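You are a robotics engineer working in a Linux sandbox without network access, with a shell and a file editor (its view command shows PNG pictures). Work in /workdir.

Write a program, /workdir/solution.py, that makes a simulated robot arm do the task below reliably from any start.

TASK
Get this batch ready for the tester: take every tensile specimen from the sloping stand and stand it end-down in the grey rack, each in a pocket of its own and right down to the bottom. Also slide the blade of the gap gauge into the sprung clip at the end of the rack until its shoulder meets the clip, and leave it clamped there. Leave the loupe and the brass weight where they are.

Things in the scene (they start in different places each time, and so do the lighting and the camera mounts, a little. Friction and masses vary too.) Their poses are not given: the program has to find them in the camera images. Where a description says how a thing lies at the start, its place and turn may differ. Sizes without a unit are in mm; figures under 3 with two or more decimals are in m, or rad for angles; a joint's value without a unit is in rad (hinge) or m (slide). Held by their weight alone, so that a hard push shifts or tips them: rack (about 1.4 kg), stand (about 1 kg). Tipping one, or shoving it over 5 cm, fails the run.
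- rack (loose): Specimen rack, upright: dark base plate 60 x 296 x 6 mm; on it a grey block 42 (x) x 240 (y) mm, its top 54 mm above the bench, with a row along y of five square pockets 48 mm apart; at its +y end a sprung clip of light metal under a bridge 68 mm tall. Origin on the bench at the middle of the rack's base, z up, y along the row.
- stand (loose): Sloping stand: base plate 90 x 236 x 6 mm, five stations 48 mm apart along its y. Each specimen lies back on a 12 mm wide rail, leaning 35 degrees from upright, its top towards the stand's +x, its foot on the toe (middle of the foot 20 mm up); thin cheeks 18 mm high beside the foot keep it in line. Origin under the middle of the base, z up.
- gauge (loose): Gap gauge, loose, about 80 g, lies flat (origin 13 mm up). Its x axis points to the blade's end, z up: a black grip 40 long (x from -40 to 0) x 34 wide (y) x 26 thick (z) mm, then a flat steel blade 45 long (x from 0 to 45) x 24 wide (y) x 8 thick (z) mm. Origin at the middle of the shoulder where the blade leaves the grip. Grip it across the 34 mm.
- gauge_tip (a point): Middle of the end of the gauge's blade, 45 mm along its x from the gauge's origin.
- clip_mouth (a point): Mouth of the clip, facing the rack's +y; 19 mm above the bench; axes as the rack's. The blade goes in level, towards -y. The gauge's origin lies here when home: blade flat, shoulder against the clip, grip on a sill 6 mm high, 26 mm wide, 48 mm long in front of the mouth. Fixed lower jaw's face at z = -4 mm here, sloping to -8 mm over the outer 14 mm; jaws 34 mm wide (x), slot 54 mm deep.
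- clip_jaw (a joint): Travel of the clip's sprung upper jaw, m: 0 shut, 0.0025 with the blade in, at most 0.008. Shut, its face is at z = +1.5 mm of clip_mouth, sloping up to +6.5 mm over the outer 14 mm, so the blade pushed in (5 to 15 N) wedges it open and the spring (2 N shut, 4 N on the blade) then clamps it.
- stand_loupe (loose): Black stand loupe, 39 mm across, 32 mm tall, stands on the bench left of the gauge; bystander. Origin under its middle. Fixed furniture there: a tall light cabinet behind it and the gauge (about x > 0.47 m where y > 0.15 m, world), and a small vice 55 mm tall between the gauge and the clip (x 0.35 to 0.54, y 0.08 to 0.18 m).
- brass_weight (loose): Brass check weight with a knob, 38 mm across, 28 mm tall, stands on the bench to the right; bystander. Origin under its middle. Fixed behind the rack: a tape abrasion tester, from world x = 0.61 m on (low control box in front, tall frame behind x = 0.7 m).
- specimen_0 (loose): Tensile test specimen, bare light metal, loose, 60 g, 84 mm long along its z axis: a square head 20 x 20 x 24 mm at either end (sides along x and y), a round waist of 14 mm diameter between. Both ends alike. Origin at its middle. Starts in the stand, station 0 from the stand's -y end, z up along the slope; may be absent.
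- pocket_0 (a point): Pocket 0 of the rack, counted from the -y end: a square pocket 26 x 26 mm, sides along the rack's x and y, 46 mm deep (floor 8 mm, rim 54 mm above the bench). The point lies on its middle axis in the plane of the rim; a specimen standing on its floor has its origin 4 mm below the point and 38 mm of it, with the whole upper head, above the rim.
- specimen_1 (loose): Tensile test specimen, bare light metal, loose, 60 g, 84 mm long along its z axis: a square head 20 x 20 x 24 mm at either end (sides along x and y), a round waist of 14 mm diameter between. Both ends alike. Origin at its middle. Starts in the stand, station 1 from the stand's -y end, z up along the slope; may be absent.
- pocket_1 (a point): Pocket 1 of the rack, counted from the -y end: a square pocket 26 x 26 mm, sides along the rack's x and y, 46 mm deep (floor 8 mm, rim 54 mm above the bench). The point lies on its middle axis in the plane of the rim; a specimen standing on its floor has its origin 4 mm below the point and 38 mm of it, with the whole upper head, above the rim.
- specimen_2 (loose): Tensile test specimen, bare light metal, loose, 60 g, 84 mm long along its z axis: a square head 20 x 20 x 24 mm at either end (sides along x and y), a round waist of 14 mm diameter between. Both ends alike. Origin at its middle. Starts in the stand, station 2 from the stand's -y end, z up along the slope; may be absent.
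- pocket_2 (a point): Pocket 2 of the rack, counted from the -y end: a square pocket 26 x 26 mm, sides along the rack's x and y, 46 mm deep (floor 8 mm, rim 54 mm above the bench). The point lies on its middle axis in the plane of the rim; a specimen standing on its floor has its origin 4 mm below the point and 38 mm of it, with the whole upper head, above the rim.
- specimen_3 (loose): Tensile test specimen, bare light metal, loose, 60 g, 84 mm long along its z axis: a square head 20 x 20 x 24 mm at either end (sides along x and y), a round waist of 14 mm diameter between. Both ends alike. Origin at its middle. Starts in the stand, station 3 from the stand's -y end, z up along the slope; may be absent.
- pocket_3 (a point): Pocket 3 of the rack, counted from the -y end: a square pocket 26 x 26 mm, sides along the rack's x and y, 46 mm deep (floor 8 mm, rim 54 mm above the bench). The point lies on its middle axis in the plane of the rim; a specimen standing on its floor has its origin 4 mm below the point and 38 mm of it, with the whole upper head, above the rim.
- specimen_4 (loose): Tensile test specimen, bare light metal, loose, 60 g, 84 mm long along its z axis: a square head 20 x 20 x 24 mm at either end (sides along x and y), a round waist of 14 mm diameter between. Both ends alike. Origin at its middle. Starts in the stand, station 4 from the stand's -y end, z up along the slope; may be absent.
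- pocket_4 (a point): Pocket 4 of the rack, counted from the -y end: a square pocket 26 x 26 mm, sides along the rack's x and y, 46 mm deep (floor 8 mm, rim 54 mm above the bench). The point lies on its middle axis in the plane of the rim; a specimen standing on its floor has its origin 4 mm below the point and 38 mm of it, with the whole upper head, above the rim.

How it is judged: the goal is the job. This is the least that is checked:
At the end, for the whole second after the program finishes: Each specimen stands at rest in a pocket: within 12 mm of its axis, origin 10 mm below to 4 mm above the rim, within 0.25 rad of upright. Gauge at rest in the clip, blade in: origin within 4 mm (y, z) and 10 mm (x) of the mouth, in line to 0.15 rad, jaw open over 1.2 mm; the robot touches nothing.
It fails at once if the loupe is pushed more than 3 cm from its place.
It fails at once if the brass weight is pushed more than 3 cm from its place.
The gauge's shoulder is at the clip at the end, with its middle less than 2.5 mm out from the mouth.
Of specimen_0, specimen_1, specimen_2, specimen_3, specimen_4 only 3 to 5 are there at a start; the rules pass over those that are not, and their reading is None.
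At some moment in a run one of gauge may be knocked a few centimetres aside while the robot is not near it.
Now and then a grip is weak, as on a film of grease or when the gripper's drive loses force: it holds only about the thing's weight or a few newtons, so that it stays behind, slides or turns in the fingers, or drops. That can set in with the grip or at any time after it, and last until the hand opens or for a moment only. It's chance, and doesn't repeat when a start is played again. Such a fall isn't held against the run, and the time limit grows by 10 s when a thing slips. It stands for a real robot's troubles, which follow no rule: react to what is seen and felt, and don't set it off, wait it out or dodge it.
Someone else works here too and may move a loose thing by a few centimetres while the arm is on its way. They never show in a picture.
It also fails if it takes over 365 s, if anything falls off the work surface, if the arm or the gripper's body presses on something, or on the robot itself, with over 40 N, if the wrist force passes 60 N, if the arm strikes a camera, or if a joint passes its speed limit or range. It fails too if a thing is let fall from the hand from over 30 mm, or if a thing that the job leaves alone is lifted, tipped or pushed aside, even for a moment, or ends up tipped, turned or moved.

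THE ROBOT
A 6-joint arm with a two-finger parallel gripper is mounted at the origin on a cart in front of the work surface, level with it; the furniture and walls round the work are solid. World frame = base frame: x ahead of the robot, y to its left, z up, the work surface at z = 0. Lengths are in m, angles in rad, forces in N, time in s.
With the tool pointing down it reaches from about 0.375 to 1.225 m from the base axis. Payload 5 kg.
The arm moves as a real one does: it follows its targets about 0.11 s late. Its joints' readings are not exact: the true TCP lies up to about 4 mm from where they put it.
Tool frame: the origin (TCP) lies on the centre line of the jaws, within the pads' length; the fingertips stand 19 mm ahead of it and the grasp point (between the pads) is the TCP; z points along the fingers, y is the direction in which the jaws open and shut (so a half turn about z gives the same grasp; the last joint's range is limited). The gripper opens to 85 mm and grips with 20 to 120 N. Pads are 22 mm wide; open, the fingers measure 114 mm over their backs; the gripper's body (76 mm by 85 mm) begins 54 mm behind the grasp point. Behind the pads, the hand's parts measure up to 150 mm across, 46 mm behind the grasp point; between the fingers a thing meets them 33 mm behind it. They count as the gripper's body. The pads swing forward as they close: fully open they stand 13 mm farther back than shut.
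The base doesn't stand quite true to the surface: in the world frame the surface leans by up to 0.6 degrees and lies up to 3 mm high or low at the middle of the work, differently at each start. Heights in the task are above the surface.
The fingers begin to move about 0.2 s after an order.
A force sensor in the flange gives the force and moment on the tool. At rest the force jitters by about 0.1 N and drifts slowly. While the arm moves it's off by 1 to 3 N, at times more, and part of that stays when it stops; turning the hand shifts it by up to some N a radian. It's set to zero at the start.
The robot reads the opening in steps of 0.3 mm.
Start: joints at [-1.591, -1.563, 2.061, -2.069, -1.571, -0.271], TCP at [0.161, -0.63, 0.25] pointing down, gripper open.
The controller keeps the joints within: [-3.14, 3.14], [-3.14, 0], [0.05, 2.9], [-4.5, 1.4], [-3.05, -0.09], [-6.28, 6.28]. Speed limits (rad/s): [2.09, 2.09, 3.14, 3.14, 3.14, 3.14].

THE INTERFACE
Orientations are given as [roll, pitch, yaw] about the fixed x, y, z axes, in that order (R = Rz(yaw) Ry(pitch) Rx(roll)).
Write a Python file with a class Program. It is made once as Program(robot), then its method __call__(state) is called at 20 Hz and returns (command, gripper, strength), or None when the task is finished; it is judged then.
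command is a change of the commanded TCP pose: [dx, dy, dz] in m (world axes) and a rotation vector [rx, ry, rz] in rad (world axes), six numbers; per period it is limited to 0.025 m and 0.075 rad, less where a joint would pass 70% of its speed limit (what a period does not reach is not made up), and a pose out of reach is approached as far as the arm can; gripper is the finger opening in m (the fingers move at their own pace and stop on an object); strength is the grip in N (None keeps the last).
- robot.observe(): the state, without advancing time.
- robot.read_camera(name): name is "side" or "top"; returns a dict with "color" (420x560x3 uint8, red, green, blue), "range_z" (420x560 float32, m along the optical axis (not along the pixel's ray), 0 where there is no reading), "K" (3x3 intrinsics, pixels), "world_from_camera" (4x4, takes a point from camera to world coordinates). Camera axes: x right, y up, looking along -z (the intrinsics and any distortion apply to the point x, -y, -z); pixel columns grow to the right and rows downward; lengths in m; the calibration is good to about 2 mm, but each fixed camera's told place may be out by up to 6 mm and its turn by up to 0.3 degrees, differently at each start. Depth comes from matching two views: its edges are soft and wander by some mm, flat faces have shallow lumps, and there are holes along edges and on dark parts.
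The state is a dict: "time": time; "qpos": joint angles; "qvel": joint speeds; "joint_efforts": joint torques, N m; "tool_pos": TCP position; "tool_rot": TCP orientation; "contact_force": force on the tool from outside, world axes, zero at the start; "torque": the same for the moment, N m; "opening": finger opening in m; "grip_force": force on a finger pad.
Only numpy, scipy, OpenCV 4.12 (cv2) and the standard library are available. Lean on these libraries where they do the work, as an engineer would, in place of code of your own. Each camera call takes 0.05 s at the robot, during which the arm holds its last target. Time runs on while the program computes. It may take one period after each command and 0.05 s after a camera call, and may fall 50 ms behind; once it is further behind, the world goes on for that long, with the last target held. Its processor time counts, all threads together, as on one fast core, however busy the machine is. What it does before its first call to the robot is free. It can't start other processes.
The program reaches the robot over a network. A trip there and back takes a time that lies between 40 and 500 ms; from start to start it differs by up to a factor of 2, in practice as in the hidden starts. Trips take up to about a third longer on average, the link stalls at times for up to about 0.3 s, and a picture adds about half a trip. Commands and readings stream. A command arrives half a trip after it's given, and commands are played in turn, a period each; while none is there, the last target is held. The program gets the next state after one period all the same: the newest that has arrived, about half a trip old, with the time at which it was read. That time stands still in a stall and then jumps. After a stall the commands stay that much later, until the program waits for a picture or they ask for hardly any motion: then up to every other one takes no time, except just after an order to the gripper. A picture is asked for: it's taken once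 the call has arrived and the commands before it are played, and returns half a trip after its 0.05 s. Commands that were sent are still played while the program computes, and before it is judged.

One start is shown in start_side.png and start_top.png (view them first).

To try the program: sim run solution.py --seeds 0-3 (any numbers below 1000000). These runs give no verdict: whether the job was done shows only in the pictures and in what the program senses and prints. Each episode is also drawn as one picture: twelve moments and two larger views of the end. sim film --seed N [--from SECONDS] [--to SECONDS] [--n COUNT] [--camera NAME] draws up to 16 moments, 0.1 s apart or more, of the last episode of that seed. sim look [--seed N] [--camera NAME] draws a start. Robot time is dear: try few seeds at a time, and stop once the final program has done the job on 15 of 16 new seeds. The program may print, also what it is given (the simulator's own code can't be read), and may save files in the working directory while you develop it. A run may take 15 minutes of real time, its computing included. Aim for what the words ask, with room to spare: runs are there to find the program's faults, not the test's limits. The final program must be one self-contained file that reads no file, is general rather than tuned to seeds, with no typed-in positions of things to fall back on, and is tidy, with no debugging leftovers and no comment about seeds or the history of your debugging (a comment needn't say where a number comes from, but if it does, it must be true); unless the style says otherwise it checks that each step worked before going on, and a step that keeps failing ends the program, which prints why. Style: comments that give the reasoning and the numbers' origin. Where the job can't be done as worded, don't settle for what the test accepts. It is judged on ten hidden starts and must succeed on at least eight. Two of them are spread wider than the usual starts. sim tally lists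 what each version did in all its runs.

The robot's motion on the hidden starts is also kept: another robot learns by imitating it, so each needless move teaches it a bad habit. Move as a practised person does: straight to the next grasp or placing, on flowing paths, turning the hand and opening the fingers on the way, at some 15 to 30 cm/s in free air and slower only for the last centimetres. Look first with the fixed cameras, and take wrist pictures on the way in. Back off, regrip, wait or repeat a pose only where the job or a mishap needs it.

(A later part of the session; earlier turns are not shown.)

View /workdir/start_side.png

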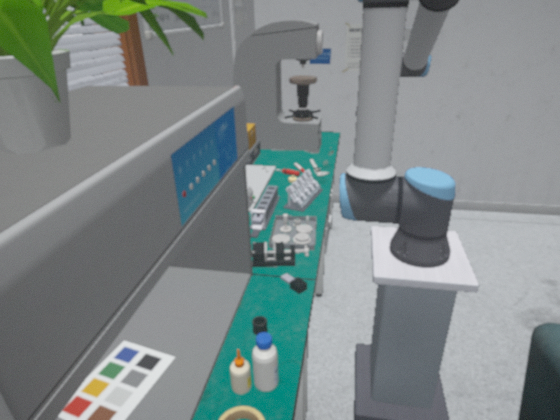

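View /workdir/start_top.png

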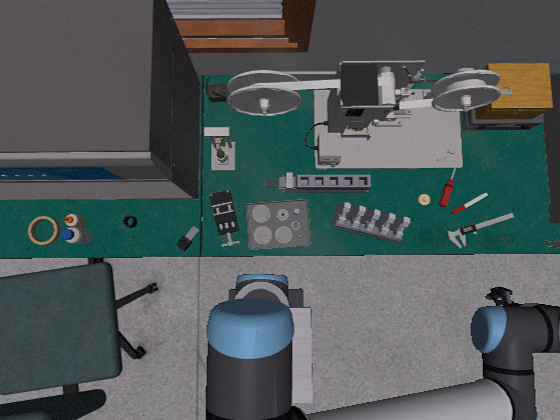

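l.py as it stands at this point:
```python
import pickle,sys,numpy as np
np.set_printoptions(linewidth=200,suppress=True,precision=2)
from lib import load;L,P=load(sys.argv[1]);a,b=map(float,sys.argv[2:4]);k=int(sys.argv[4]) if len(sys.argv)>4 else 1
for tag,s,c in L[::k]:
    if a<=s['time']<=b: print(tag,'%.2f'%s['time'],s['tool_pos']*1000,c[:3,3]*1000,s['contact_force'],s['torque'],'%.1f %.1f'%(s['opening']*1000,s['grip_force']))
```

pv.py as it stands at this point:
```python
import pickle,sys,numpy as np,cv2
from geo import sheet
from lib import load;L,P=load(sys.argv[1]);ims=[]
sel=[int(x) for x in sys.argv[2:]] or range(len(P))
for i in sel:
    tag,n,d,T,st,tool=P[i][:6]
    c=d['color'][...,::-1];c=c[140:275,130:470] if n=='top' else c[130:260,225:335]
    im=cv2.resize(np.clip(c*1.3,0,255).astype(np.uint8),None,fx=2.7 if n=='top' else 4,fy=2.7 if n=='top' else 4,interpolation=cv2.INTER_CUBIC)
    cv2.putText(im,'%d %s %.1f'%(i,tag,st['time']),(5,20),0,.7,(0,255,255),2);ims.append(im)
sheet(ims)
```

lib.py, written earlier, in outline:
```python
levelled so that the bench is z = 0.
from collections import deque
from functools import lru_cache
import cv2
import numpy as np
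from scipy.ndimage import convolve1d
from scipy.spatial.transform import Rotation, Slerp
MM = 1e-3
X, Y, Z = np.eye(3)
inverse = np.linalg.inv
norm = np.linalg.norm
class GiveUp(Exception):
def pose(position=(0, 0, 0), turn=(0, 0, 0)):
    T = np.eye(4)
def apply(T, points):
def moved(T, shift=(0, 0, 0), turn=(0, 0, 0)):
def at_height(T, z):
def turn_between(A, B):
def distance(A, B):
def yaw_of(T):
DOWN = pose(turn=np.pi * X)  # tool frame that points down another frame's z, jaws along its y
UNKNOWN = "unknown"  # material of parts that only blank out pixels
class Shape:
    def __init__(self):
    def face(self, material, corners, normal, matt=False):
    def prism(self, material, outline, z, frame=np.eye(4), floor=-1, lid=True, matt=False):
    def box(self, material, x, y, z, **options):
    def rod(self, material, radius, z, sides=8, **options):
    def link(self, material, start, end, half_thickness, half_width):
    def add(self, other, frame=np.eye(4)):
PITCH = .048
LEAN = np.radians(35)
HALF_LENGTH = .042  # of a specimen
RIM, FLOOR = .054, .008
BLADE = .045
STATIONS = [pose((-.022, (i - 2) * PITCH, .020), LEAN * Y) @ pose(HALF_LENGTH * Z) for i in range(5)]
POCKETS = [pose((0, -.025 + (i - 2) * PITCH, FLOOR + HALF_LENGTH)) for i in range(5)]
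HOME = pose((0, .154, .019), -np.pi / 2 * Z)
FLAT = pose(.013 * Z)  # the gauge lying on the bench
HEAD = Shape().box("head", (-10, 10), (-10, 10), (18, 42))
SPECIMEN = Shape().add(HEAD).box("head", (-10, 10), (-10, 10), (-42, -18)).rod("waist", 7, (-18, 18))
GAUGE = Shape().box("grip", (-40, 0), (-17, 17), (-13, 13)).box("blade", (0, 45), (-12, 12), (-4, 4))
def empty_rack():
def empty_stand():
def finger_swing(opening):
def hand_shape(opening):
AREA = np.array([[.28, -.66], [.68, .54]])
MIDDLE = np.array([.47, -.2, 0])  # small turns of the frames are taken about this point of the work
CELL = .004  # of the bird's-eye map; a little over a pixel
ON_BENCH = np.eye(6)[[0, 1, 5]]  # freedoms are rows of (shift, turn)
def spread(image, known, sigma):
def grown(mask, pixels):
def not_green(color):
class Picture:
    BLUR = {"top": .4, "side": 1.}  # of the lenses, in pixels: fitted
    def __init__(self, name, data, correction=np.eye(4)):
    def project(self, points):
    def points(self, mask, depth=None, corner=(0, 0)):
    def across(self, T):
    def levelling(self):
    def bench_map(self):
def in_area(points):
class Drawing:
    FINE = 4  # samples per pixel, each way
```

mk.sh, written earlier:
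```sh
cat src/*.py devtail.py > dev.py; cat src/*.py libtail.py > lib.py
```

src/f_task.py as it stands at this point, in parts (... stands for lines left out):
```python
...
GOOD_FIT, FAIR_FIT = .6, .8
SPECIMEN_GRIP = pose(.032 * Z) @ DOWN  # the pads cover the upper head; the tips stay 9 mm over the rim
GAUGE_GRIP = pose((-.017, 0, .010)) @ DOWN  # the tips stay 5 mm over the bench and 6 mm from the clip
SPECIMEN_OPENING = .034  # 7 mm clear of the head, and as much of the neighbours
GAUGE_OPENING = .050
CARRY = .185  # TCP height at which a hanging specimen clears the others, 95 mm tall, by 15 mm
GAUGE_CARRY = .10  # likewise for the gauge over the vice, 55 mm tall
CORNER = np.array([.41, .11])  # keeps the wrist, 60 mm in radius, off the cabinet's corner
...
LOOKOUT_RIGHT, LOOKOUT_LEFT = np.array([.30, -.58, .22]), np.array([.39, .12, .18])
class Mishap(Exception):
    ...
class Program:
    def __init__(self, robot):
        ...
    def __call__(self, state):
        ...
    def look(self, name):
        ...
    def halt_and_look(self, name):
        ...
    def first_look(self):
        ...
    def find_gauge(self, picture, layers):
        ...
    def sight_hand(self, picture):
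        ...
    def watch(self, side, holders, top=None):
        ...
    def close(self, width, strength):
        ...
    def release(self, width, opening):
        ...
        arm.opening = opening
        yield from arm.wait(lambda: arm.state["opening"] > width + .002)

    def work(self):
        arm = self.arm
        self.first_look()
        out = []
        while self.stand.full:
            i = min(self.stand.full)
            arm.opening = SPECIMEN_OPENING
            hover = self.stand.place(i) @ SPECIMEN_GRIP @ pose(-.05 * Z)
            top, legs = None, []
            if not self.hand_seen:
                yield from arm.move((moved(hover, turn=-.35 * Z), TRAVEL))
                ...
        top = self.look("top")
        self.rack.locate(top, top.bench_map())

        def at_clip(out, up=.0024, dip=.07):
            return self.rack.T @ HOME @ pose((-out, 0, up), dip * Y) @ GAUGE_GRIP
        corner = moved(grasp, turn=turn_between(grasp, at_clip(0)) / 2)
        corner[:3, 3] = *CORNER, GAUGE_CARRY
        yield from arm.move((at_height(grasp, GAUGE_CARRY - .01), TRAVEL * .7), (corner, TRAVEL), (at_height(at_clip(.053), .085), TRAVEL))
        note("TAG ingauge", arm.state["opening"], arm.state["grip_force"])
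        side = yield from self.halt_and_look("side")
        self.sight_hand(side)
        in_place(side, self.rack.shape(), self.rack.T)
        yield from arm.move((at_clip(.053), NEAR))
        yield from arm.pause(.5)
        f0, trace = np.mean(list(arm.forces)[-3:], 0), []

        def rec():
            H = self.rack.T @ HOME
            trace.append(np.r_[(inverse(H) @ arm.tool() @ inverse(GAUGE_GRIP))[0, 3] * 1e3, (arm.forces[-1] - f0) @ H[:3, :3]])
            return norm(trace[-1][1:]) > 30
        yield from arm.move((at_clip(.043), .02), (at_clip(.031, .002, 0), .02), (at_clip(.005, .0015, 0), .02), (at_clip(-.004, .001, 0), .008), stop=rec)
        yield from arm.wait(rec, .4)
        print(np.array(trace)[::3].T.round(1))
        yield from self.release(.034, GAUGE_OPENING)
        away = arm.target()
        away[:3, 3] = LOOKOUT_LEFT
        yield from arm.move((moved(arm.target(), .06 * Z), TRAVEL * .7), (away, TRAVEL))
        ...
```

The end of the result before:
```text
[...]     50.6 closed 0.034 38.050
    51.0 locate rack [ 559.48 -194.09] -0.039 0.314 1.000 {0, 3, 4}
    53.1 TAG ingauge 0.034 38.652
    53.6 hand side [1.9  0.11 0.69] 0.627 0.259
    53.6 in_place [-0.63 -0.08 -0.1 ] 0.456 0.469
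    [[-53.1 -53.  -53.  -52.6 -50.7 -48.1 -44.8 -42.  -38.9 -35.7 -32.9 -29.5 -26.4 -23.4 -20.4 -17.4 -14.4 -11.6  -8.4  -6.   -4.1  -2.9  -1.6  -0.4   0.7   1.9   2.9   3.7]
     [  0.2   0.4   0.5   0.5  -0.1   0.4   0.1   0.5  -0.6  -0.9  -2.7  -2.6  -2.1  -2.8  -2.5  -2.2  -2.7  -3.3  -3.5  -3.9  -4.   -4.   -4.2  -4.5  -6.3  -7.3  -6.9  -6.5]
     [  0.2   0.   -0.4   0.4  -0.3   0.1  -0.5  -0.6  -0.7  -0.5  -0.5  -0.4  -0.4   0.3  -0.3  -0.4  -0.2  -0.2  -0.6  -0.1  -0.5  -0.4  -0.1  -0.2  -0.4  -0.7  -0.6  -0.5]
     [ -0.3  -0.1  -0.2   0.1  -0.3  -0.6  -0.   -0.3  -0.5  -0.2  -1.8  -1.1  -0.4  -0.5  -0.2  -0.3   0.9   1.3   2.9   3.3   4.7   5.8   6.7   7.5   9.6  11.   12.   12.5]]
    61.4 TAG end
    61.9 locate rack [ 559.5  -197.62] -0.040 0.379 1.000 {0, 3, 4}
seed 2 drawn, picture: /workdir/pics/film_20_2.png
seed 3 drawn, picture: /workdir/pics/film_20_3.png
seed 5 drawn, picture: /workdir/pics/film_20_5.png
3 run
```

```bash
cd /workdir; python3 l.py 1016 13.9 16 1 | cut -c1-150; python3 l.py 1016 22.6 24.5 2| cut -c1-150; python3 pv.py 1016 6 7 8 13 14 15 16 17; cp top.png side.png; python3 pv.py 9305 10 11 12 13 
```

View /workdir/side.png

```text
inhand 13.92 [ 414.6 -392.9   75.9] [ 414.6 -393.    75.9] [ 3.3 -4.5  1.2] [-0.3 -1.2  0.1] 34.0 0.0
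inhand 13.97 [ 414.6 -392.9   75.9] [ 414.6 -393.    75.9] [ 3.3 -4.6  1.6] [-0.3 -1.2  0.1] 34.0 0.0
inhand 14.01 [ 414.6 -392.9   75.9] [ 414.6 -393.    75.9] [ 3.4 -4.8  1.6] [-0.3 -1.2  0.1] 33.5 0.0
inhand 14.06 [ 414.6 -393.    75.9] [ 414.6 -393.    75.9] [ 3.5 -4.8  1.3] [-0.3 -1.2  0.1] 26.9 0.0
inhand 14.12 [ 414.6 -393.    75.9] [ 414.7 -393.    76. ] [ 3.4 -5.6  1.8] [-0.5 -1.2  0.2] 19.6 26.1
inhand 14.17 [ 414.6 -393.    75.9] [ 415.1 -393.    76.6] [ 3.4 -4.7  1.4] [-0.3 -1.2  0.1] 19.6 26.1
inhand 14.22 [ 414.6 -393.    75.9] [ 416.1 -393.2   78. ] [ 2.8 -5.   1.4] [-0.3 -1.2  0.1] 19.6 26.1
inhand 14.26 [ 414.6 -393.    75.9] [ 417.7 -393.5   80.3] [ 3.2 -4.9  1.3] [-0.3 -1.2  0.1] 19.6 26.1
inhand 14.31 [ 414.6 -393.    75.9] [ 419.9 -393.8   83.5] [ 4.1 -2.9  1. ] [ 0.  -1.3 -0.2] 19.6 25.4
inhand 14.37 [ 414.6 -393.    75.9] [ 422.9 -394.3   87.8] [ 2.9 -4.8  0.9] [-0.3 -1.2  0.1] 19.9 19.9
inhand 14.42 [ 414.6 -392.9   75.9] [ 426.8 -395.    93.4] [ 3.2 -4.9  1. ] [-0.3 -1.2  0.1] 19.9 3.3
inhand 14.46 [ 414.7 -392.9   76. ] [ 431.8 -395.9  100.7] [ 3.  -4.7  0.9] [-0.4 -1.2  0.1] 19.9 2.0
inhand 14.51 [ 414.9 -392.9   76.3] [ 437.9 -396.9  109.6] [ 2.8 -4.5  0.4] [-0.3 -1.2  0.1] 19.9 1.8
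inhand 14.56 [ 415.5 -393.    77.2] [ 444.9 -398.1  119.5] [ 2.7 -4.7  1. ] [-0.3 -1.2  0.1] 19.9 1.7
inhand 14.61 [ 416.5 -393.1   78.7] [ 452.2 -399.3  130.1] [ 2.6 -4.3  0.1] [-0.3 -1.2  0.1] 19.9 1.6
inhand 14.66 [ 418.2 -393.4   81.1] [ 459.5 -400.5  140.7] [ 2.2 -4.3  0.3] [-0.3 -1.2  0.1] 19.9 1.4
inhand 14.72 [ 420.9 -393.9   85. ] [ 466.9 -401.5  151.2] [ 2.8 -4.   0.1] [-0.3 -1.2  0.1] 19.9 1.2
inhand 14.77 [ 423.9 -394.4   89.3] [ 474.1 -401.6  160.8] [ 1.9 -4.1 -0.1] [-0.3 -1.2  0.1] 19.9 1.0
inhand 14.82 [ 427.9 -395.    95. ] [ 481.1 -399.5  168.7] [ 1.6 -5.6 -0.8] [-0.3 -1.2  0.1] 19.9 1.5
inhand 14.87 [ 433.  -395.9  102.3] [ 487.7 -394.6  174.2] [ 2.3 -5.2  0.1] [-0.3 -1.2  0.1] 19.0 0.0
inhand 14.92 [ 439. -397.  111.] [ 493.9 -386.8  177.3] [ 3.3 -4.6 -0.6] [-0.4 -1.2  0.1] 11.2 0.0
inhand 14.94 [ 442.4 -397.6  115.8] [ 499.9 -376.9  178.6] [ 2.  -4.7 -1.1] [-0.4 -1.2  0.1] 7.1 0.0
inhand 15.02 [ 453.  -399.5  131. ] [ 505.8 -366.   179.1] [ 3.6 -2.7  1.6] [-0.4 -1.2  0.1] 0.0 0.0
inhand 15.07 [ 460.2 -400.6  141.3] [ 511.6 -354.8  179.4] [ 2.6 -3.6  0.5] [-0.4 -1.2  0.1] 0.0 0.0
inhand 15.12 [ 467.6 -401.2  151.3] [ 517.4 -343.6  179.6] [ 2.5 -4.9  0.6] [-0.4 -1.2  0.2] 0.0 0.0
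inhand 15.17 [ 474.8 -400.5  160.3] [ 523.3 -332.4  179.9] [ 2.4 -6.1  1.4] [-0.5 -1.2  0.2] 0.0 0.0
inhand 15.22 [ 481.7 -397.8  167.5] [ 529.1 -321.2  180.2] [ 1.1 -7.   1.6] [-0.6 -1.2  0.3] 0.0 0.0
inhand 15.25 [ 486.2 -394.5  171.2] [ 534.9 -310.   180.5] [ 1.2 -6.8  2.2] [-0.5 -1.2  0.2] 0.0 0.0
inhand 15.26 [ 487.3 -393.5  172. ] [ 540.7 -298.8  180.7] [ 1.1 -6.4  1.2] [-0.5 -1.2  0.2] 0.0 0.0
inhand 15.26 [ 487.3 -393.5  172. ] [ 546.3 -288.1  181. ] [ 1.1 -6.4  1.2] [-0.5 -1.2  0.2] 0.0 0.0
inhand 15.42 [ 506.5 -364.8  178.5] [ 551.1 -278.8  181.2] [ 1.6 -5.7  0.5] [-0.4 -0.9  0.2] 0.0 0.0
inhand 15.45 [ 510.2 -357.7  178.9] [ 554.7 -272.   181.4] [ 1.  -3.1  1.6] [-0.  -0.8  0. ] 0.0 0.0
inhand 15.52 [ 514.8 -348.2  179.5] [ 556.8 -267.9  181.5] [-0.8 -2.8 -0.1] [-0.  -0.7  0.1] 0.0 0.0
inhand 15.57 [ 517.3 -343.5  179.7] [ 557.7 -266.2  181.5] [-0.2 -6.7 -0.7] [-0.6 -0.7  0.3] 0.0 0.0
inhand 15.60 [ 520.  -339.   179.7] [ 557.9 -265.8  181.5] [-0.2 -5.7 -0.8] [-0.5 -0.6  0.2] 0.0 0.0
inhand 15.66 [ 525.7 -328.5  179.8] [ 557.9 -265.8  181.5] [-0.  -7.3  0.2] [-0.4 -0.5  0.2] 0.0 0.0
inhand 15.72 [ 532.  -316.3  180. ] [ 557.9 -265.8  181.5] [-0.5 -4.7 -0.6] [-0.3 -0.4  0.2] 0.0 0.0
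inhand 15.74 [ 534.8 -310.9  180.2] [ 557.9 -265.8  181.5] [-1.5 -4.4 -0.7] [-0.3 -0.3  0.2] 0.0 0.0
inhand 15.82 [ 543.1 -294.9  180.5] [ 557.9 -265.8  181.3] [-1.  -5.6  0.1] [-0.2 -0.1  0.2] 0.0 0.0
inhand 22.62 [ 421.9 -345.2   76.4] [ 421.9 -345.2   76.3] [ 3.  -4.9  1. ] [-0.3 -1.2  0.1] 34.0 0.0
inhand 22.73 [ 421.9 -345.2   76.3] [ 421.9 -345.2   76.3] [ 2.9 -4.6  1.5] [-0.3 -1.2  0.1] 34.0 0.0
inhand 22.83 [ 421.9 -345.2   76.3] [ 422.  -345.2   76.4] [ 1.6 -6.5  1.9] [-0.3 -1.1  0.1] 19.6 18.8
inhand 22.93 [ 421.9 -345.2   76.3] [ 423.3 -345.5   78.4] [ 2.8 -4.7  1.6] [-0.3 -1.2  0.1] 19.6 26.3
inhand 23.03 [ 421.9 -345.2   76.3] [ 427.2 -346.1   83.9] [ 3.8 -2.7  0.2] [-0.  -1.4 -0.1] 19.6 25.3
inhand 23.12 [ 421.9 -345.3   76.3] [ 434.1 -347.3   93.9] [ 2.5 -5.3  0.4] [-0.6 -1.2  0.3] 19.9 6.1
inhand 23.23 [ 422.1 -345.2   76.7] [ 445.2 -349.2  110. ] [ 2.3 -5.2  0.6] [-0.5 -1.2  0.2] 19.9 3.4
inhand 23.33 [ 423.8 -345.5   79.2] [ 459.4 -351.6  130.5] [ 1.7 -4.8  0.1] [-0.5 -1.2  0.2] 19.9 3.0
inhand 23.43 [ 427.4 -346.1   84.3] [ 474.2 -353.8  151.6] [ 2.7 -5.5 -0.6] [-0.5 -1.2  0.2] 19.9 2.4
inhand 23.52 [ 433.6 -347.1   93.2] [ 488.2 -351.8  169.1] [ 1.  -3.3 -0.4] [-0.4 -1.2  0.1] 19.9 2.7
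inhand 23.64 [ 447.4 -349.5  113. ] [ 500.5 -339.1  177.7] [ 0.1 -5.8 -0.9] [-0.3 -1.2  0.1] 9.2 0.0
inhand 23.72 [ 457.8 -351.4  127.9] [ 511.6 -318.1  179.5] [-0.1 -4.5 -1.1] [-0.4 -1.2  0.1] 0.3 0.0
inhand 23.83 [ 474.8 -353.5  151.7] [ 522.4 -295.6  180. ] [ 3.6 -4.6 -1. ] [-0.5 -1.3  0.2] 0.0 0.0
inhand 23.93 [ 488.8 -350.   167.9] [ 533.2 -273.2  180.5] [ 1.5 -6.3  0.7] [-0.6 -1.2  0.3] 0.0 0.0
inhand 24.03 [ 501.2 -337.   176.2] [ 543.9 -250.7  181. ] [ 0.5 -7.2  2.7] [-0.5 -1.1  0.2] 0.0 0.0
inhand 24.13 [ 512.3 -316.9  178.9] [ 553.6 -230.7  181.5] [ 1.2 -7.3 -0.5] [-0.4 -0.9  0.2] 0.0 0.0
inhand 24.23 [ 523.  -294.8  179.7] [ 558.8 -219.7  181.8] [-1.  -3.7  0. ] [-0.3 -0.7  0.2] 0.0 0.0
inhand 24.32 [ 532.9 -274.3  180.2] [ 559.9 -217.6  181.8] [-1.7 -4.   0.7] [-0.3 -0.4  0.2] 0.0 0.0
inhand 24.43 [ 544.4 -250.3  180.8] [ 559.9 -217.6  181.8] [-1.  -2.6  0.6] [-0.2 -0.2  0.2] 0.0 0.0
```

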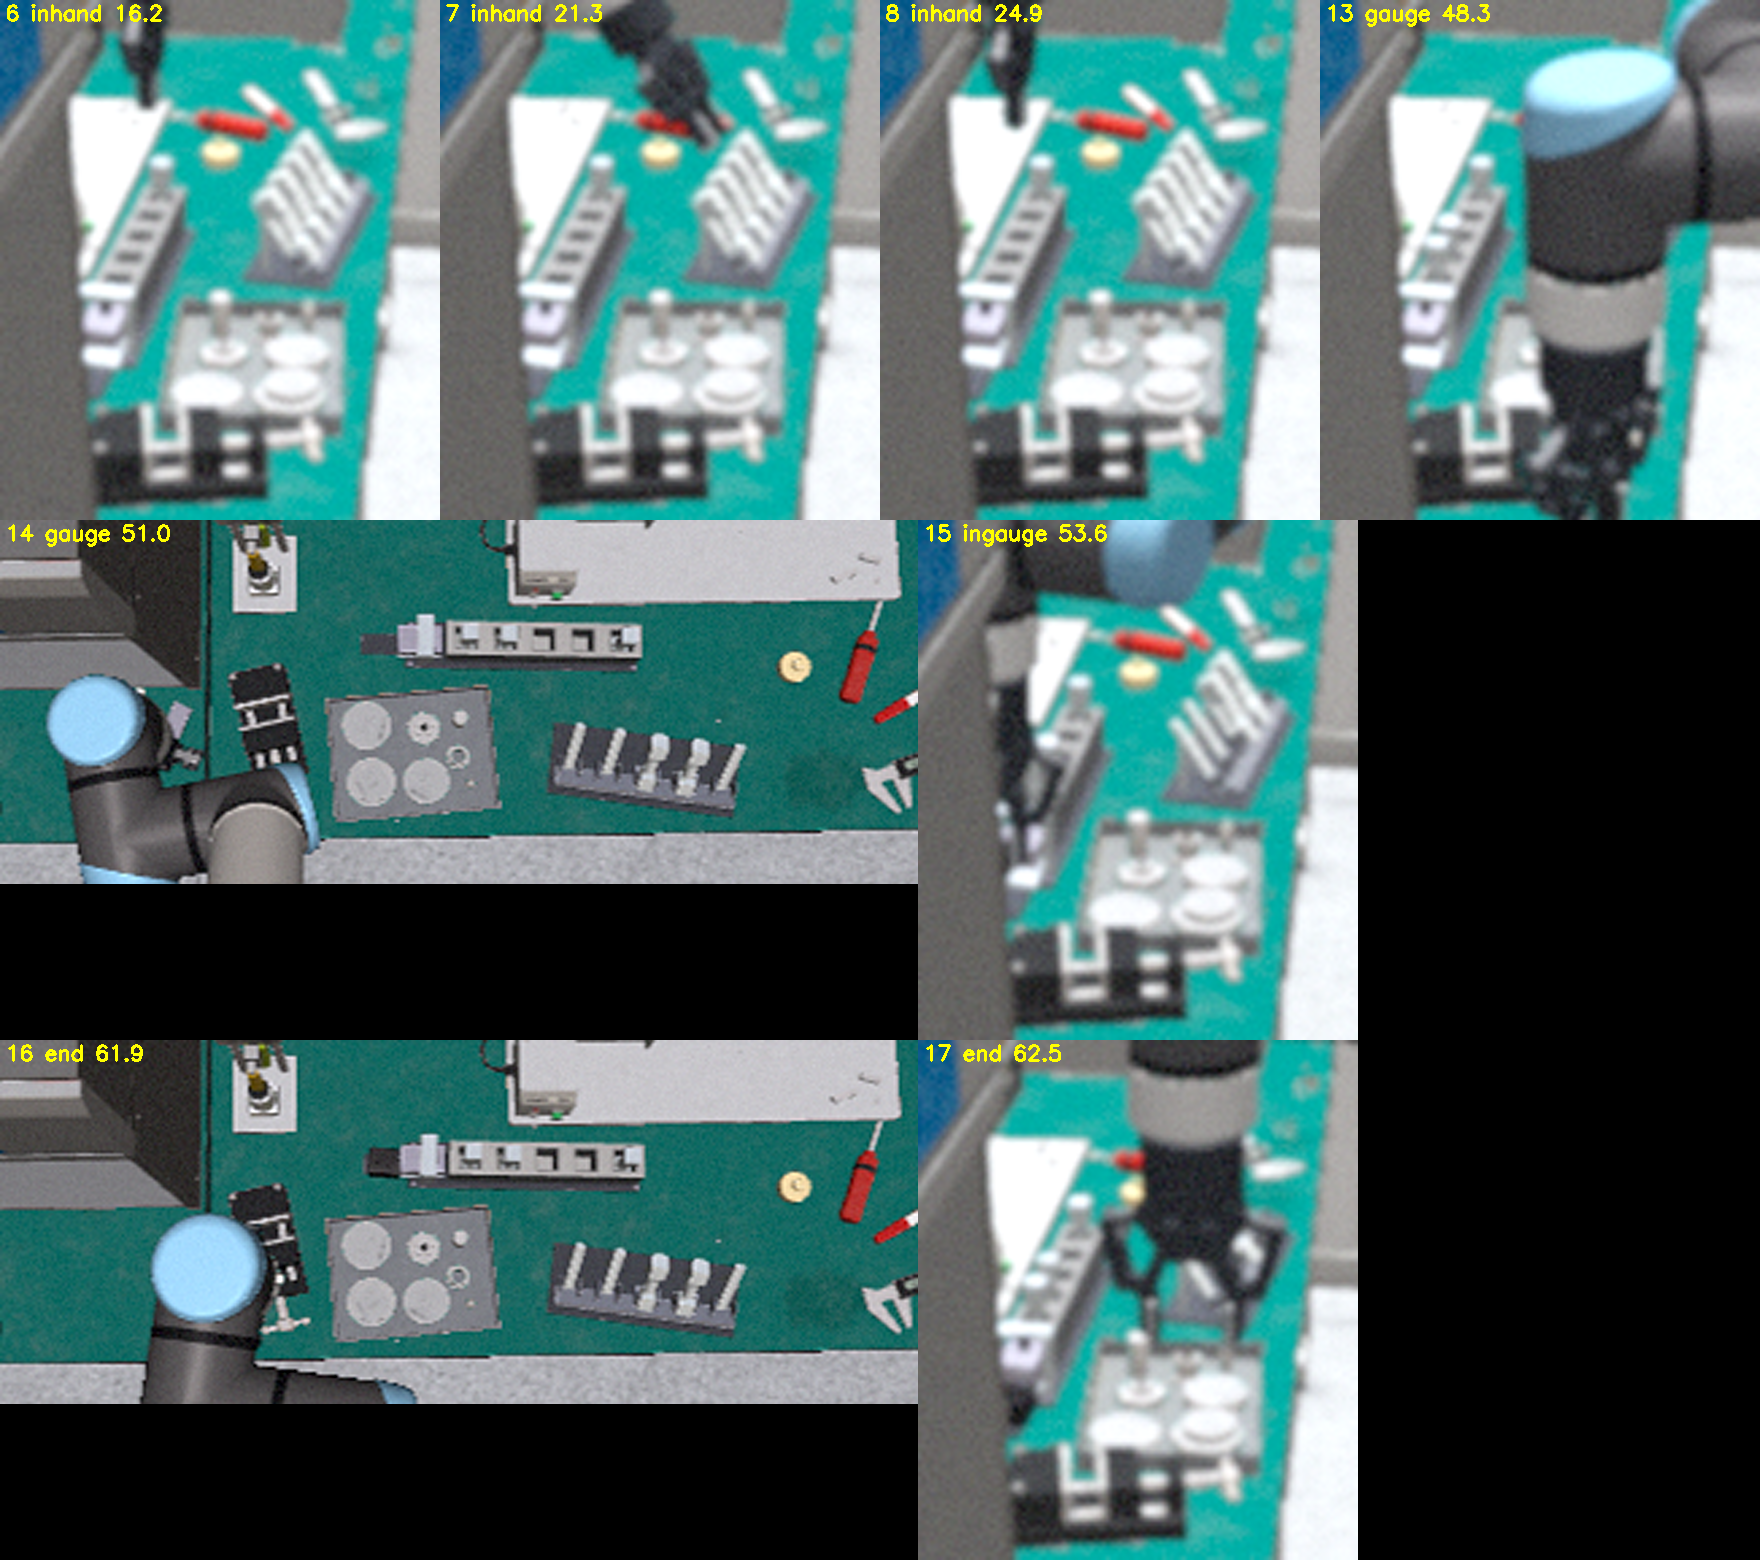

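```bash
cd /workdir; cp src/f_task.py f_task_v1.py; python3 - <<'E'
s=open('src/f_task.py').read()
s=s.replace("        while self.stand.full:","        while self.stand.full and not self.rack.full:")
a=s.index("        yield from arm.move((at_height(grasp, GAUGE_CARRY - .01)");b=s.index("        f0, trace")
s=s[:a]+'''        yield from arm.move((at_height(grasp, GAUGE_CARRY - .01), TRAVEL * .7), (corner, TRAVEL))
        note("TAG ingauge", arm.state["opening"], arm.state["grip_force"])
        side = yield from self.halt_and_look("side")
        self.sight_hand(side)
        in_place(side, self.rack.shape(), self.rack.T)
        G = arm.tool() @ inverse(GAUGE_GRIP)
        m = refine(side, GAUGE, G, np.array([np.r_[G[:3,2],0,0,0], np.r_[0,0,0,G[:3,1]]]))
        note("inhand", (inverse(G) @ m.T)[:3,3]*1e3, np.degrees(turn_between(G, m.T) @ G[:3,1]), m.misfit)
        yield from arm.move((at_height(at_clip(.053, 0, 0), .085), TRAVEL), (at_clip(.053, 0, 0), NEAR))
        yield from arm.pause(.5)
        f0, t0 = np.mean(list(arm.forces)[-3:], 0), arm.state["torque"]
        yield from arm.move((at_clip(.053, -.012, 0), .004), stop=lambda: (arm.forces[-1]-f0)[2] > 2)
        z = (inverse(self.rack.T @ HOME) @ arm.tool() @ inverse(GAUGE_GRIP))[2, 3] + .006
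        H = self.rack.T @ HOME
        note("bench", z * 1e3)
        for _ in range(8):
            yield from arm.pause(.05)
            print((arm.forces[-1]-f0) @ H[:3,:3], (arm.state["torque"]-t0) @ H[:3,:3])
        yield from arm.move((at_clip(.053, z + .001, 0), CREEP))
        yield from arm.pause(.5)
'''+s[b:]
s=s.replace("(at_clip(.043), .02), (at_clip(.031, .002, 0), .02), (at_clip(.005, .0015, 0), .02), (at_clip(-.004, .001, 0), .008)","(at_clip(.005, z + .001, 0), .015), (at_clip(-.004, z + .001, 0), .008)")
open('src/f_task.py','w').write(s)
E
sh mk.sh; sim run dev.py --seeds 2,3 | grep -v -E "in_place|register"
```

```text
seed 2: ran (35.98 s, 1.3 s of it while the program computed)
  peaks (forces smoothed over 0.04 s; joint_speed as a share of its limit): {'wrist_N': 32.02, 'joint_speed': 0.32}; upsets: ['rack was moved 19 mm at 3.3 s']
  printed:
    /workdir/logs/r9305.pkl
    0.3 locate stand [ 421.77 -327.61] -0.171 0.251 1.000 {0, 2, 4}
    0.3 locate rack [ 547.05 -306.16] -0.066 0.228 1.000 set()
    0.3 gauge top [421.96 383.58] 0.203 5.322 0.281 1.000
    3.7 hand top [ 4.39 -4.18  1.83] 0.409 0.351
    4.1 hand side [-1.15 -0.43  0.77] 0.404 0.909
    4.1 locate rack [ 563.7  -315.43] -0.067 0.271 0.935 set()
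    6.0 closed 0.020 25.374
    7.5 TAG inhand 0.000 0.000
    8.1 hand side [-2.03 -1.01  1.92] 0.254 0.749
    11.4 TAG gauge
    15.9 hand side [ 3.63  0.92 -0.33] 0.558 0.710
    17.5 closed 0.033 40.604
    18.0 locate rack [ 563.7  -315.59] -0.067 0.252 1.000 set()
    19.9 TAG ingauge 0.033 40.463
    20.5 hand side [ 0.53 -0.18  0.44] 0.449 0.828
    20.5 inhand [-0.    0.   10.73] -29.769 0.919
    24.4 bench 2.244
    [-0.6  -1.78  7.68] [-0.53  0.17 -0.02]
    [-0.78 -2.4  11.16] [-0.77  0.25 -0.02]
    [-1.17 -2.93 15.75] [-1.09  0.35 -0.02]
    [-1.48 -3.54 17.5 ] [-1.22  0.4  -0.02]
    [-2.12 -4.91 22.86] [-1.59  0.54 -0.02]
    [-1.97 -5.75 26.8 ] [-1.89  0.67 -0.01]
    [-2.66 -6.42 29.38] [-2.05  0.73 -0.01]
    [-2.7  -6.72 30.69] [-2.14  0.77 -0.01]
    [[-53.  -53.  -53.  -52.8 -51.7 -49.5 -47.2 -45.1 -42.7 -40.5 -38.1 -36.1 -33.8 -31.7 -29.5 -27.2 -25.  -22.8 -20.5 -18.5 -16.2 -14.2 -11.8  -9.5  -7.3  -5.4  -4.   -2.8  -1.5  -0.4   0.9   2.1   2.4   3.6]
     [ -0.    0.4   0.3   0.1  -0.1  -0.1  -0.3  -0.1  -0.5  -0.9  -0.2   0.2  -2.6  -2.   -2.6  -3.2  -2.6  -3.4  -2.7  -3.   -3.3  -2.5  -2.5  -2.5  -2.9  -2.9  -2.9  -2.4  -3.1  -3.1  -2.6  -2.9  -2.8  -3. ]
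     [ -0.1  -0.2   0.   -0.1  -0.   -0.3  -0.   -0.8  -0.1  -0.   -0.6  -0.1  -0.2  -0.5   0.2   0.1  -0.4   0.1   0.5   0.4  -0.4   0.2  -0.2  -0.2   0.   -0.6  -0.3  -0.1  -0.4  -0.2  -0.2  -0.2  -1.    0.3]
     [  0.2   0.2   0.3  -0.1   0.2   0.5   0.7   0.    0.1  -0.1   0.1   0.2  -1.6  -2.4  -3.3  -3.2  -2.9  -2.8  -2.9  -2.7  -2.9  -2.8  -1.9  -2.9  -2.6  -2.9  -3.   -3.   -2.6  -2.5  -2.6  -2.5  -2.7  -2.7]]
    33.5 TAG end
    34.0 locate rack [ 561.48 -345.94] -0.067 0.409 1.000 set()
seed 3: ran (32.96 s, 1.12 s of it while the program computed)
  peaks (forces smoothed over 0.04 s; joint_speed as a share of its limit): {'wrist_N': 34.16, 'joint_speed': 0.32}; upsets: ['rack was moved 25 mm at 2.9 s']
  printed:
    /workdir/logs/r3245.pkl
    0.2 locate stand [ 411.48 -342.62] -0.125 0.260 1.000 {0, 1, 2, 3}
    0.2 locate rack [ 552.11 -228.78] 0.015 0.309 1.000 set()
    0.2 gauge top [408.86 324.54] -0.246 5.931 0.284 1.000
    3.4 hand top [ 0.27 -8.82  2.85] 0.442 0.333
    3.6 hand side [-0.16 -1.14  3.01] 0.307 0.895
    3.6 locate rack [ 539.69 -207.38] 0.013 0.353 1.000 set()
    5.4 closed 0.020 25.638
    7.0 TAG inhand 0.000 0.000
    7.5 hand side [-1.1  -0.17 -0.14] 0.168 0.751
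    10.5 TAG gauge
    14.3 hand side [ 2.75  1.92 -1.83] 0.363 0.753
    15.7 closed 0.033 39.985
    16.0 locate rack [ 539.7  -207.39] 0.013 0.327 1.000 set()
    17.7 TAG ingauge 0.033 39.848
    18.1 hand side [ 0.42 -0.32  0.65] 0.429 0.829
    18.1 inhand [-0.   -0.   -5.93] 18.061 0.772
    22.1 bench 0.179
    [-0.84 -3.   13.03] [-1.02  0.27 -0.01]
    [-1.47 -4.58 19.91] [-1.53  0.42 -0.01]
    [-1.59 -5.8  23.95] [-1.86  0.53 -0.01]
    [-2.46 -7.45 30.1 ] [-2.3   0.67 -0.02]
    [-2.49 -7.7  32.73] [-2.49  0.73 -0.02]
    [-3.05 -8.11 33.11] [-2.53  0.75 -0.02]
    [-2.6  -8.36 33.26] [-2.66  0.77 -0.02]
    [-2.86 -8.69 34.23] [-2.74  0.78 -0.03]
    [[-53.  -53.  -53.  -52.3 -50.4 -48.2 -46.  -43.8 -41.5 -39.5 -37.2 -35.  -32.9 -30.6 -28.2 -26.1 -23.7 -21.7 -19.2 -17.  -15.  -12.6 -10.2  -8.1  -5.9  -4.4  -3.2  -1.9  -0.7   0.5   1.7   2.8   3.5   3.7]
     [ -0.1   0.    0.2  -0.2  -0.5  -0.7  -0.7   0.2  -0.7  -2.4  -2.4  -2.2  -2.5  -2.3  -2.8  -2.1  -2.1  -2.5  -2.4  -2.4  -2.6  -2.2  -2.1  -2.5  -2.1  -2.5  -2.6  -1.7  -1.7  -2.   -2.   -2.5  -2.3  -2.4]
     [ -0.1  -0.4  -0.3  -0.2  -0.5  -0.5  -0.4   0.2  -0.3  -0.5  -0.5  -0.5  -0.3  -0.5  -0.7  -0.2  -0.2  -0.6  -0.2  -0.4  -0.4   0.1  -0.2  -0.3  -0.7  -0.2  -0.9  -0.3  -0.4  -0.3  -0.2  -0.2  -0.1  -0.4]
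     [  0.    0.1  -0.1   0.1   0.2   0.5   0.6   0.7  -0.   -1.9  -3.   -2.9  -2.9  -3.5  -2.6  -2.9  -4.3  -3.3  -3.8  -3.3  -3.4  -3.4  -3.4  -3.7  -4.1  -3.7  -4.2  -3.5  -3.4  -3.6  -3.6  -3.5  -3.6  -3.4]]
    30.7 TAG end
    31.2 locate rack [ 540.39 -245.53] 0.013 0.451 1.000 set()
seed 2 drawn, picture: /workdir/pics/film_22_2.png
seed 3 drawn, picture: /workdir/pics/film_22_3.png
2 run
```

```bash
cd /workdir; python3 l.py 9305 5.7 7.1 1 | cut -c1-150;echo;  python3 l.py 3245 5.1 6.5 1 | cut -c1-150; sim tally; cat > pg.py <<'E'
from lib import *
ims=[]
for f in sys.argv[1:]:
  L,P=load(f)
  for r in P:
    if r[0] in('ingauge','end'):
        p=pic(r);T=r[5]@inverse(GAUGE_GRIP) if r[0]=='ingauge' else r[6]['rack']@HOME;d=Drawing(p,GAUGE,T,16)
        c=np.clip(p.color[d.window]*1.3,0,255).astype(np.uint8)[...,::-1];z=p.depth[d.window]
        h=cv2.applyColorMap(np.clip((z-d.depth[d.solid>.9].mean()+.08)/.35*255,0,255).astype(np.uint8),cv2.COLORMAP_TURBO);h[z==0]=0
        im=cv2.resize(np.hstack([c,h]),None,fx=7,fy=7,interpolation=cv2.INTER_NEAREST);s=cv2.resize(np.hstack([d.solid,d.solid]),None,fx=7,fy=7)>.5
        im[grown(s,1)&~s]=255;ims.append(im)
sheet(ims)
E
python3 pg.py 9305 3245
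```

View /workdir/top.png

```text
 5.71 [ 421.9 -422.1   77. ] [ 421.7 -422.1   76.7] [ 0.7  2.3 -0.5] [-0.2 -1.2  0. ] 34.0 0.0
 5.74 [ 421.8 -422.1   76.8] [ 421.7 -422.1   76.7] [ 0.4  2.7 -0.6] [-0.2 -1.1  0. ] 34.0 0.0
 5.80 [ 421.7 -422.1   76.8] [ 421.7 -422.1   76.7] [ 0.4  2.2 -0.5] [-0.2 -1.2  0. ] 34.0 0.0
 5.86 [ 421.7 -422.1   76.7] [ 421.7 -422.1   76.7] [ 0.1  2.2 -0.5] [-0.2 -1.1 -0. ] 33.5 0.0
 5.89 [ 421.7 -422.1   76.7] [ 421.7 -422.1   76.7] [ 0.2  2.4 -0.3] [-0.2 -1.1  0. ] 29.4 0.0
 5.92 [ 421.7 -422.1   76.7] [ 421.7 -422.1   76.7] [-0.3  2.3 -0.2] [-0.2 -1.2 -0. ] 24.5 0.0
 5.99 [ 421.7 -422.2   76.8] [ 421.8 -422.2   76.9] [ 0.1  2.1 -0.5] [-0.3 -1.2  0.1] 19.9 25.4
 6.06 [ 421.7 -422.2   76.7] [ 422.2 -422.2   77.5] [ 0.2  1.7 -0.5] [-0.3 -1.2  0.1] 19.9 25.4
 6.11 [ 421.7 -422.2   76.7] [ 423.2 -422.4   78.9] [ 0.2  2.1 -0.7] [-0.3 -1.2  0. ] 19.9 25.4
 6.13 [ 421.7 -422.2   76.7] [ 424.8 -422.7   81.2] [-1.6 -4.7 -2. ] [-2.1 -0.9  1.3] 19.9 23.4
 6.21 [ 421.8 -422.2   76.8] [ 427.  -423.1   84.4] [ 0.2  2.4 -0.9] [-0.3 -1.2  0. ] 19.9 10.4
 6.24 [ 421.7 -422.2   76.8] [ 429.9 -423.7   88.7] [ 0.5  2.3 -0.6] [-0.3 -1.2  0. ] 19.9 4.1
 6.30 [ 421.8 -422.2   76.8] [ 433.8 -424.4   94.3] [ 0.9  2.3 -1.1] [-0.3 -1.2  0. ] 19.9 2.4
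 6.35 [ 421.8 -422.1   76.8] [ 438.8 -425.3  101.6] [ 0.1  2.8 -0.8] [-0.3 -1.2  0. ] 19.9 2.3
 6.39 [ 421.9 -422.1   77. ] [ 444.9 -426.5  110.5] [ 0.   2.5 -1.6] [-0.2 -1.1  0. ] 19.9 2.3
 6.46 [ 422.6 -422.2   78. ] [ 451.7 -427.8  120.5] [-0.5  2.8 -1.4] [-0.2 -1.2 -0. ] 19.9 2.2
 6.49 [ 423.2 -422.3   79. ] [ 459.  -429.2  131. ] [-0.5  2.6 -1.4] [-0.2 -1.1 -0. ] 19.9 2.1
 6.56 [ 425.3 -422.7   82. ] [ 466.3 -430.5  141.7] [ 0.2  2.4 -2.7] [-0.2 -1.1 -0. ] 19.9 1.9
 6.60 [ 427.2 -423.    84.7] [ 473.6 -431.9  152.2] [-1.5  1.6 -2.8] [-0.2 -1.2 -0. ] 19.9 1.7
 6.65 [ 430.2 -423.6   89.1] [ 480.6 -433.1  161.8] [-1.2  2.1 -3.9] [-0.2 -1.2 -0. ] 19.9 1.4
 6.71 [ 434.8 -424.5   95.8] [ 487.3 -434.1  169.7] [ 0.7  3.2 -3.9] [-0.2 -1.2 -0. ] 19.9 2.1
 6.74 [ 438.1 -425.1  100.6] [ 493.3 -434.7  175.2] [ 0.7  3.  -3. ] [-0.2 -1.1 -0. ] 19.9 2.2
 6.80 [ 444.9 -426.4  110.4] [ 498.8 -435.   178.2] [ 1.5  3.8 -2.5] [-0.2 -1.2 -0. ] 12.0 0.0
 6.86 [ 452.7 -428.   121.7] [ 503.9 -435.   179.5] [ 0.7  2.9 -1. ] [-0.2 -1.2 -0. ] 2.7 0.0
 6.90 [ 458.6 -429.2  130.2] [ 508.7 -434.9  179.8] [-0.7  2.3 -0.8] [-0.2 -1.2 -0. ] 0.3 0.0
 6.96 [ 467.  -430.8  142.3] [ 513.5 -434.8  180. ] [ 0.5  2.9 -1.1] [-0.2 -1.2 -0. ] 0.0 0.0
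 7.01 [ 474.2 -432.2  152.3] [ 518.3 -434.6  180.2] [ 1.2  2.5 -1.1] [-0.2 -1.2  0. ] 0.0 0.0
 7.05 [ 480.  -433.2  159.9] [ 523.1 -434.5  180.4] [ 0.6  3.2 -0.9] [-0.2 -1.2  0. ] 0.0 0.0
 7.10 [ 486.7 -434.2  167.5] [ 527.9 -434.4  180.6] [1.  2.8 0.3] [-0.2 -1.2  0. ] 0.0 0.0

 5.13 [ 419.4 -431.8   76.7] [ 419.  -431.9   76.1] [-1.4 -0.1  0.3] [-0.1 -1.1 -0. ] 34.0 0.0
 5.18 [ 419.2 -431.8   76.3] [ 419.  -431.9   76.1] [-1.8  0.3  0.2] [-0.1 -1.1 -0. ] 34.0 0.0
 5.24 [ 419.1 -431.8   76.2] [ 419.  -431.9   76.1] [-1.6  0.3  0.5] [-0.1 -1.1  0. ] 34.0 0.0
 5.28 [ 419.  -431.8   76.1] [ 419.  -431.9   76.1] [-1.5  0.2 -0. ] [-0.1 -1.1 -0. ] 34.0 0.0
 5.34 [ 419.  -431.9   76.1] [ 419.  -431.9   76.1] [-2.   0.4  0.2] [-0.1 -1.1 -0. ] 31.6 0.0
 5.39 [ 419.  -431.9   76.1] [ 419.  -431.9   76.1] [-2.   0.3  0.3] [-0.1 -1.1 -0. ] 24.5 0.0
 5.44 [ 419.  -431.9   76.1] [ 419.1 -431.9   76.3] [-1.7  0.7  1.7] [-0.1 -1.  -0.1] 19.6 25.6
 5.48 [ 419.1 -431.9   76.1] [ 419.5 -431.9   76.9] [-1.7  0.1  1. ] [-0.1 -1.1 -0. ] 19.6 25.6
 5.54 [ 419.  -431.9   76.1] [ 420.5 -432.    78.3] [-1.6  0.2  1. ] [-0.1 -1.  -0. ] 19.6 25.6
 5.59 [ 419.  -431.9   76.1] [ 422.1 -432.2   80.6] [-1.7  0.4  1. ] [-0.1 -1.  -0. ] 19.6 25.6
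 5.62 [ 419.1 -431.9   76.1] [ 424.3 -432.5   83.8] [-1.4  0.2  0.7] [-0.1 -1.1 -0. ] 19.6 25.4
 5.69 [ 419.1 -431.8   76.1] [ 427.2 -432.9   88.1] [-2.1  0.3 -0.3] [-0.2 -1.2 -0. ] 19.9 8.0
 5.74 [ 419.2 -431.8   76.3] [ 431.1 -433.4   93.8] [-1.9  0.7  0.3] [-0.1 -1.1 -0. ] 19.9 3.1
 5.79 [ 419.5 -431.8   76.8] [ 436.1 -434.   101.1] [-2.3  0.5 -0.3] [-0.1 -1.1 -0. ] 19.9 2.7
 5.84 [ 420.2 -431.9   77.8] [ 442.1 -434.8  110. ] [-2.8 -0.2 -0.5] [-0.1 -1.1 -0. ] 19.9 2.6
 5.88 [ 421.2 -432.    79.3] [ 449.  -435.6  120.1] [-3.3  1.6 -0.8] [-0.1 -1.1 -0. ] 19.9 2.4
 5.94 [ 423.3 -432.2   82.4] [ 456.2 -436.5  130.7] [-2.4  1.2 -0.9] [-0.1 -1.1 -0. ] 19.9 2.2
 5.99 [ 425.9 -432.6   86.2] [ 463.5 -437.4  141.4] [-3.7  0.9 -0.8] [-0.1 -1.1 -0. ] 19.9 1.9
 6.03 [ 428.7 -432.9   90.3] [ 470.8 -438.2  152. ] [-3.6  0.3 -0.7] [-0.1 -1.1 -0. ] 19.9 1.6
 6.09 [ 433.7 -433.5   97.6] [ 477.7 -438.1  161.7] [-3.4  0.1 -1. ] [-0.1 -1.1 -0. ] 19.9 2.3
 6.13 [ 438.1 -434.1  104.1] [ 484.2 -436.2  169.6] [-2.5 -0.8 -0.8] [-0.1 -1.1 -0. ] 17.4 0.0
 6.19 [ 445.4 -435.1  114.7] [ 489.9 -431.9  175.1] [-2.4 -0.6 -0. ] [-0.1 -1.1 -0. ] 7.9 0.0
 6.23 [ 451.1 -435.9  123. ] [ 494.8 -425.1  178.2] [-4.4  0.1 -0.2] [-0.1 -1.1 -0. ] 1.4 0.0
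 6.29 [ 459.4 -437.   135.1] [ 499.1 -416.5  179.5] [-3.3  1.3 -0.2] [-0.2 -1.1  0. ] 0.0 0.0
 6.33 [ 464.2 -437.6  142.1] [ 503.2 -407.   179.8] [-3.4  0.2 -0.1] [-0.2 -1.1  0. ] 0.0 0.0
 6.39 [ 473.7 -437.8  155.3] [ 507.2 -397.4  180. ] [-1.6  0.3 -0.7] [-0.2 -1.1  0. ] 0.0 0.0
 6.44 [ 480.4 -436.6  163.8] [ 511.2 -387.7  180.2] [-1.4 -1.1 -0.2] [-0.3 -1.1  0.1] 0.0 0.0
 6.49 [ 486.5 -433.4  170.4] [ 515.2 -378.   180.4] [-1.6 -1.6  0.9] [-0.3 -1.1  0.1] 0.0 0.0
version 1, probe.py: 8 runs, on seeds 0-7; peak wrist force 0 N, highest fall 0 mm, largest shift of a thing to be left alone 0 mm
version 2, probe2.py: 1 runs, on seeds 0; peak wrist force 3 N, highest fall 0 mm, largest shift of a thing to be left alone 0 mm
version 3, probe3.py: 4 runs, on seeds 1-4; peak wrist force 2 N, highest fall 0 mm, largest shift of a thing to be left alone 0 mm
version 4, dev.py: 2 runs, on seeds 0-1; peak wrist force 65 N, highest fall 0 mm, largest shift of a thing to be left alone 68 mm
version 5, dev.py: 2 runs, on seeds 0,4; peak wrist force 50 N, highest fall 0 mm, largest shift of a thing to be left alone 1 mm
version 6, dev.py: 3 runs, on seeds 2-3,5; peak wrist force 14 N, highest fall 1 mm, largest shift of a thing to be left alone 12 mm
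version 7, dev.py: 2 runs, on seeds 2-3; peak wrist force 34 N, highest fall 0 mm, largest shift of a thing to be left alone 2 mm
The program as it stands hasn't run.
```

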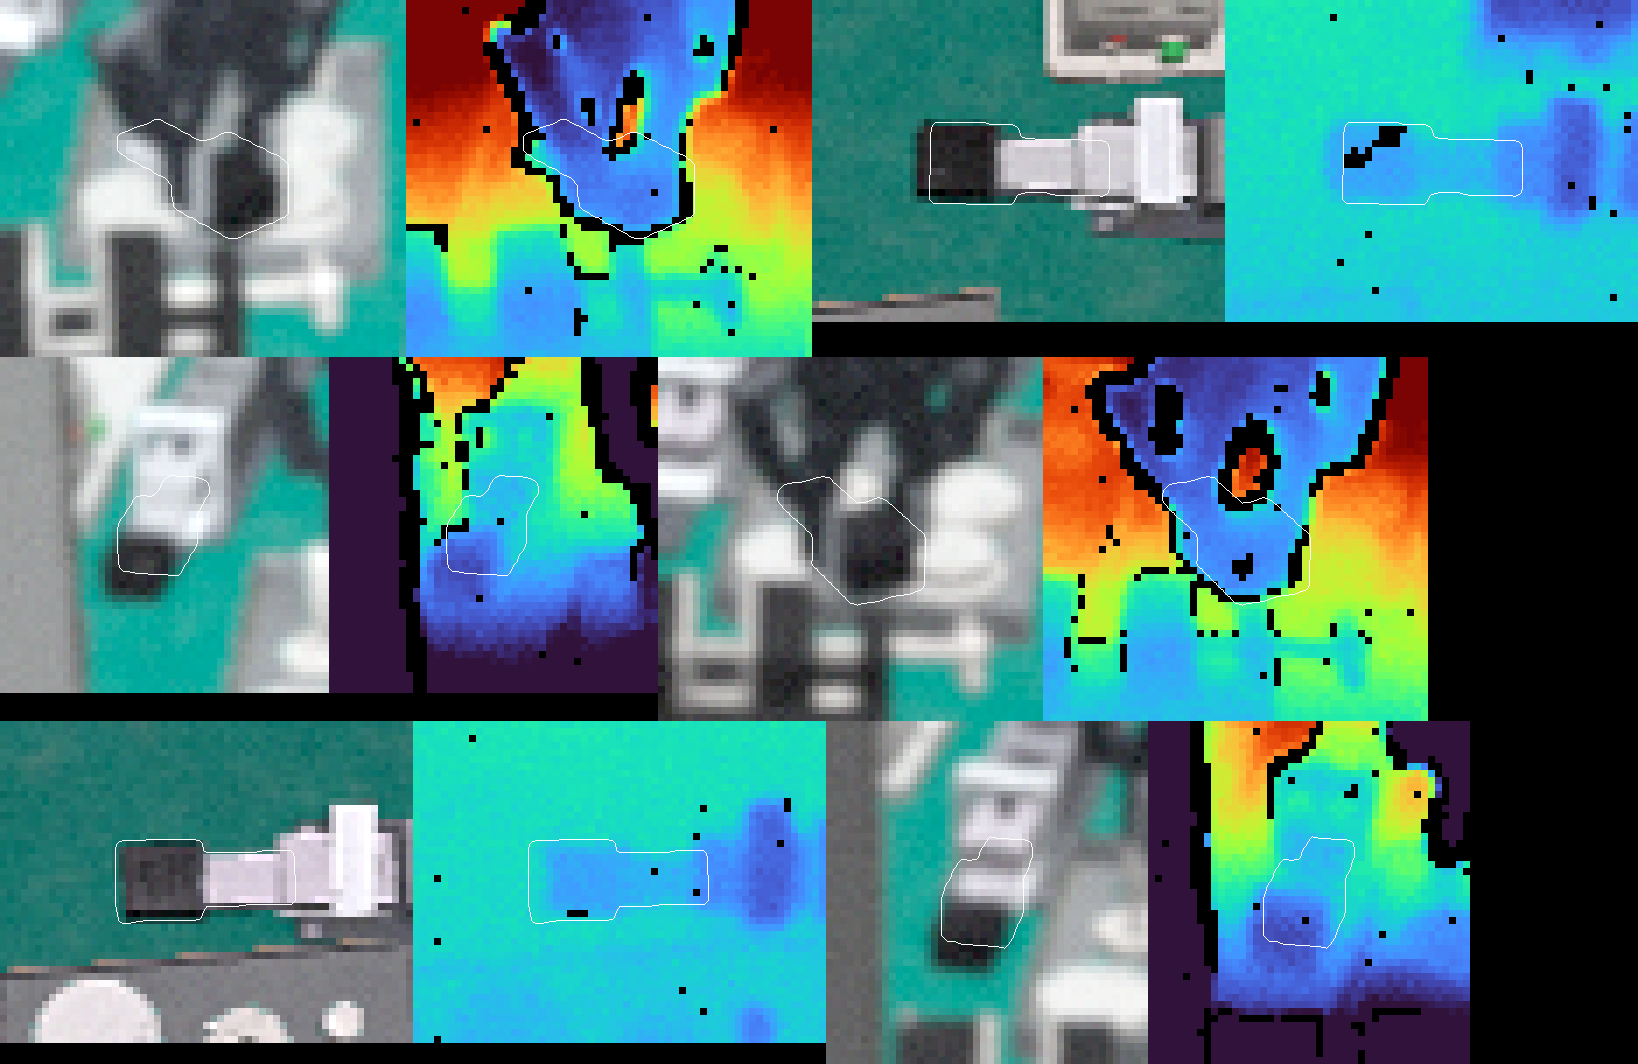

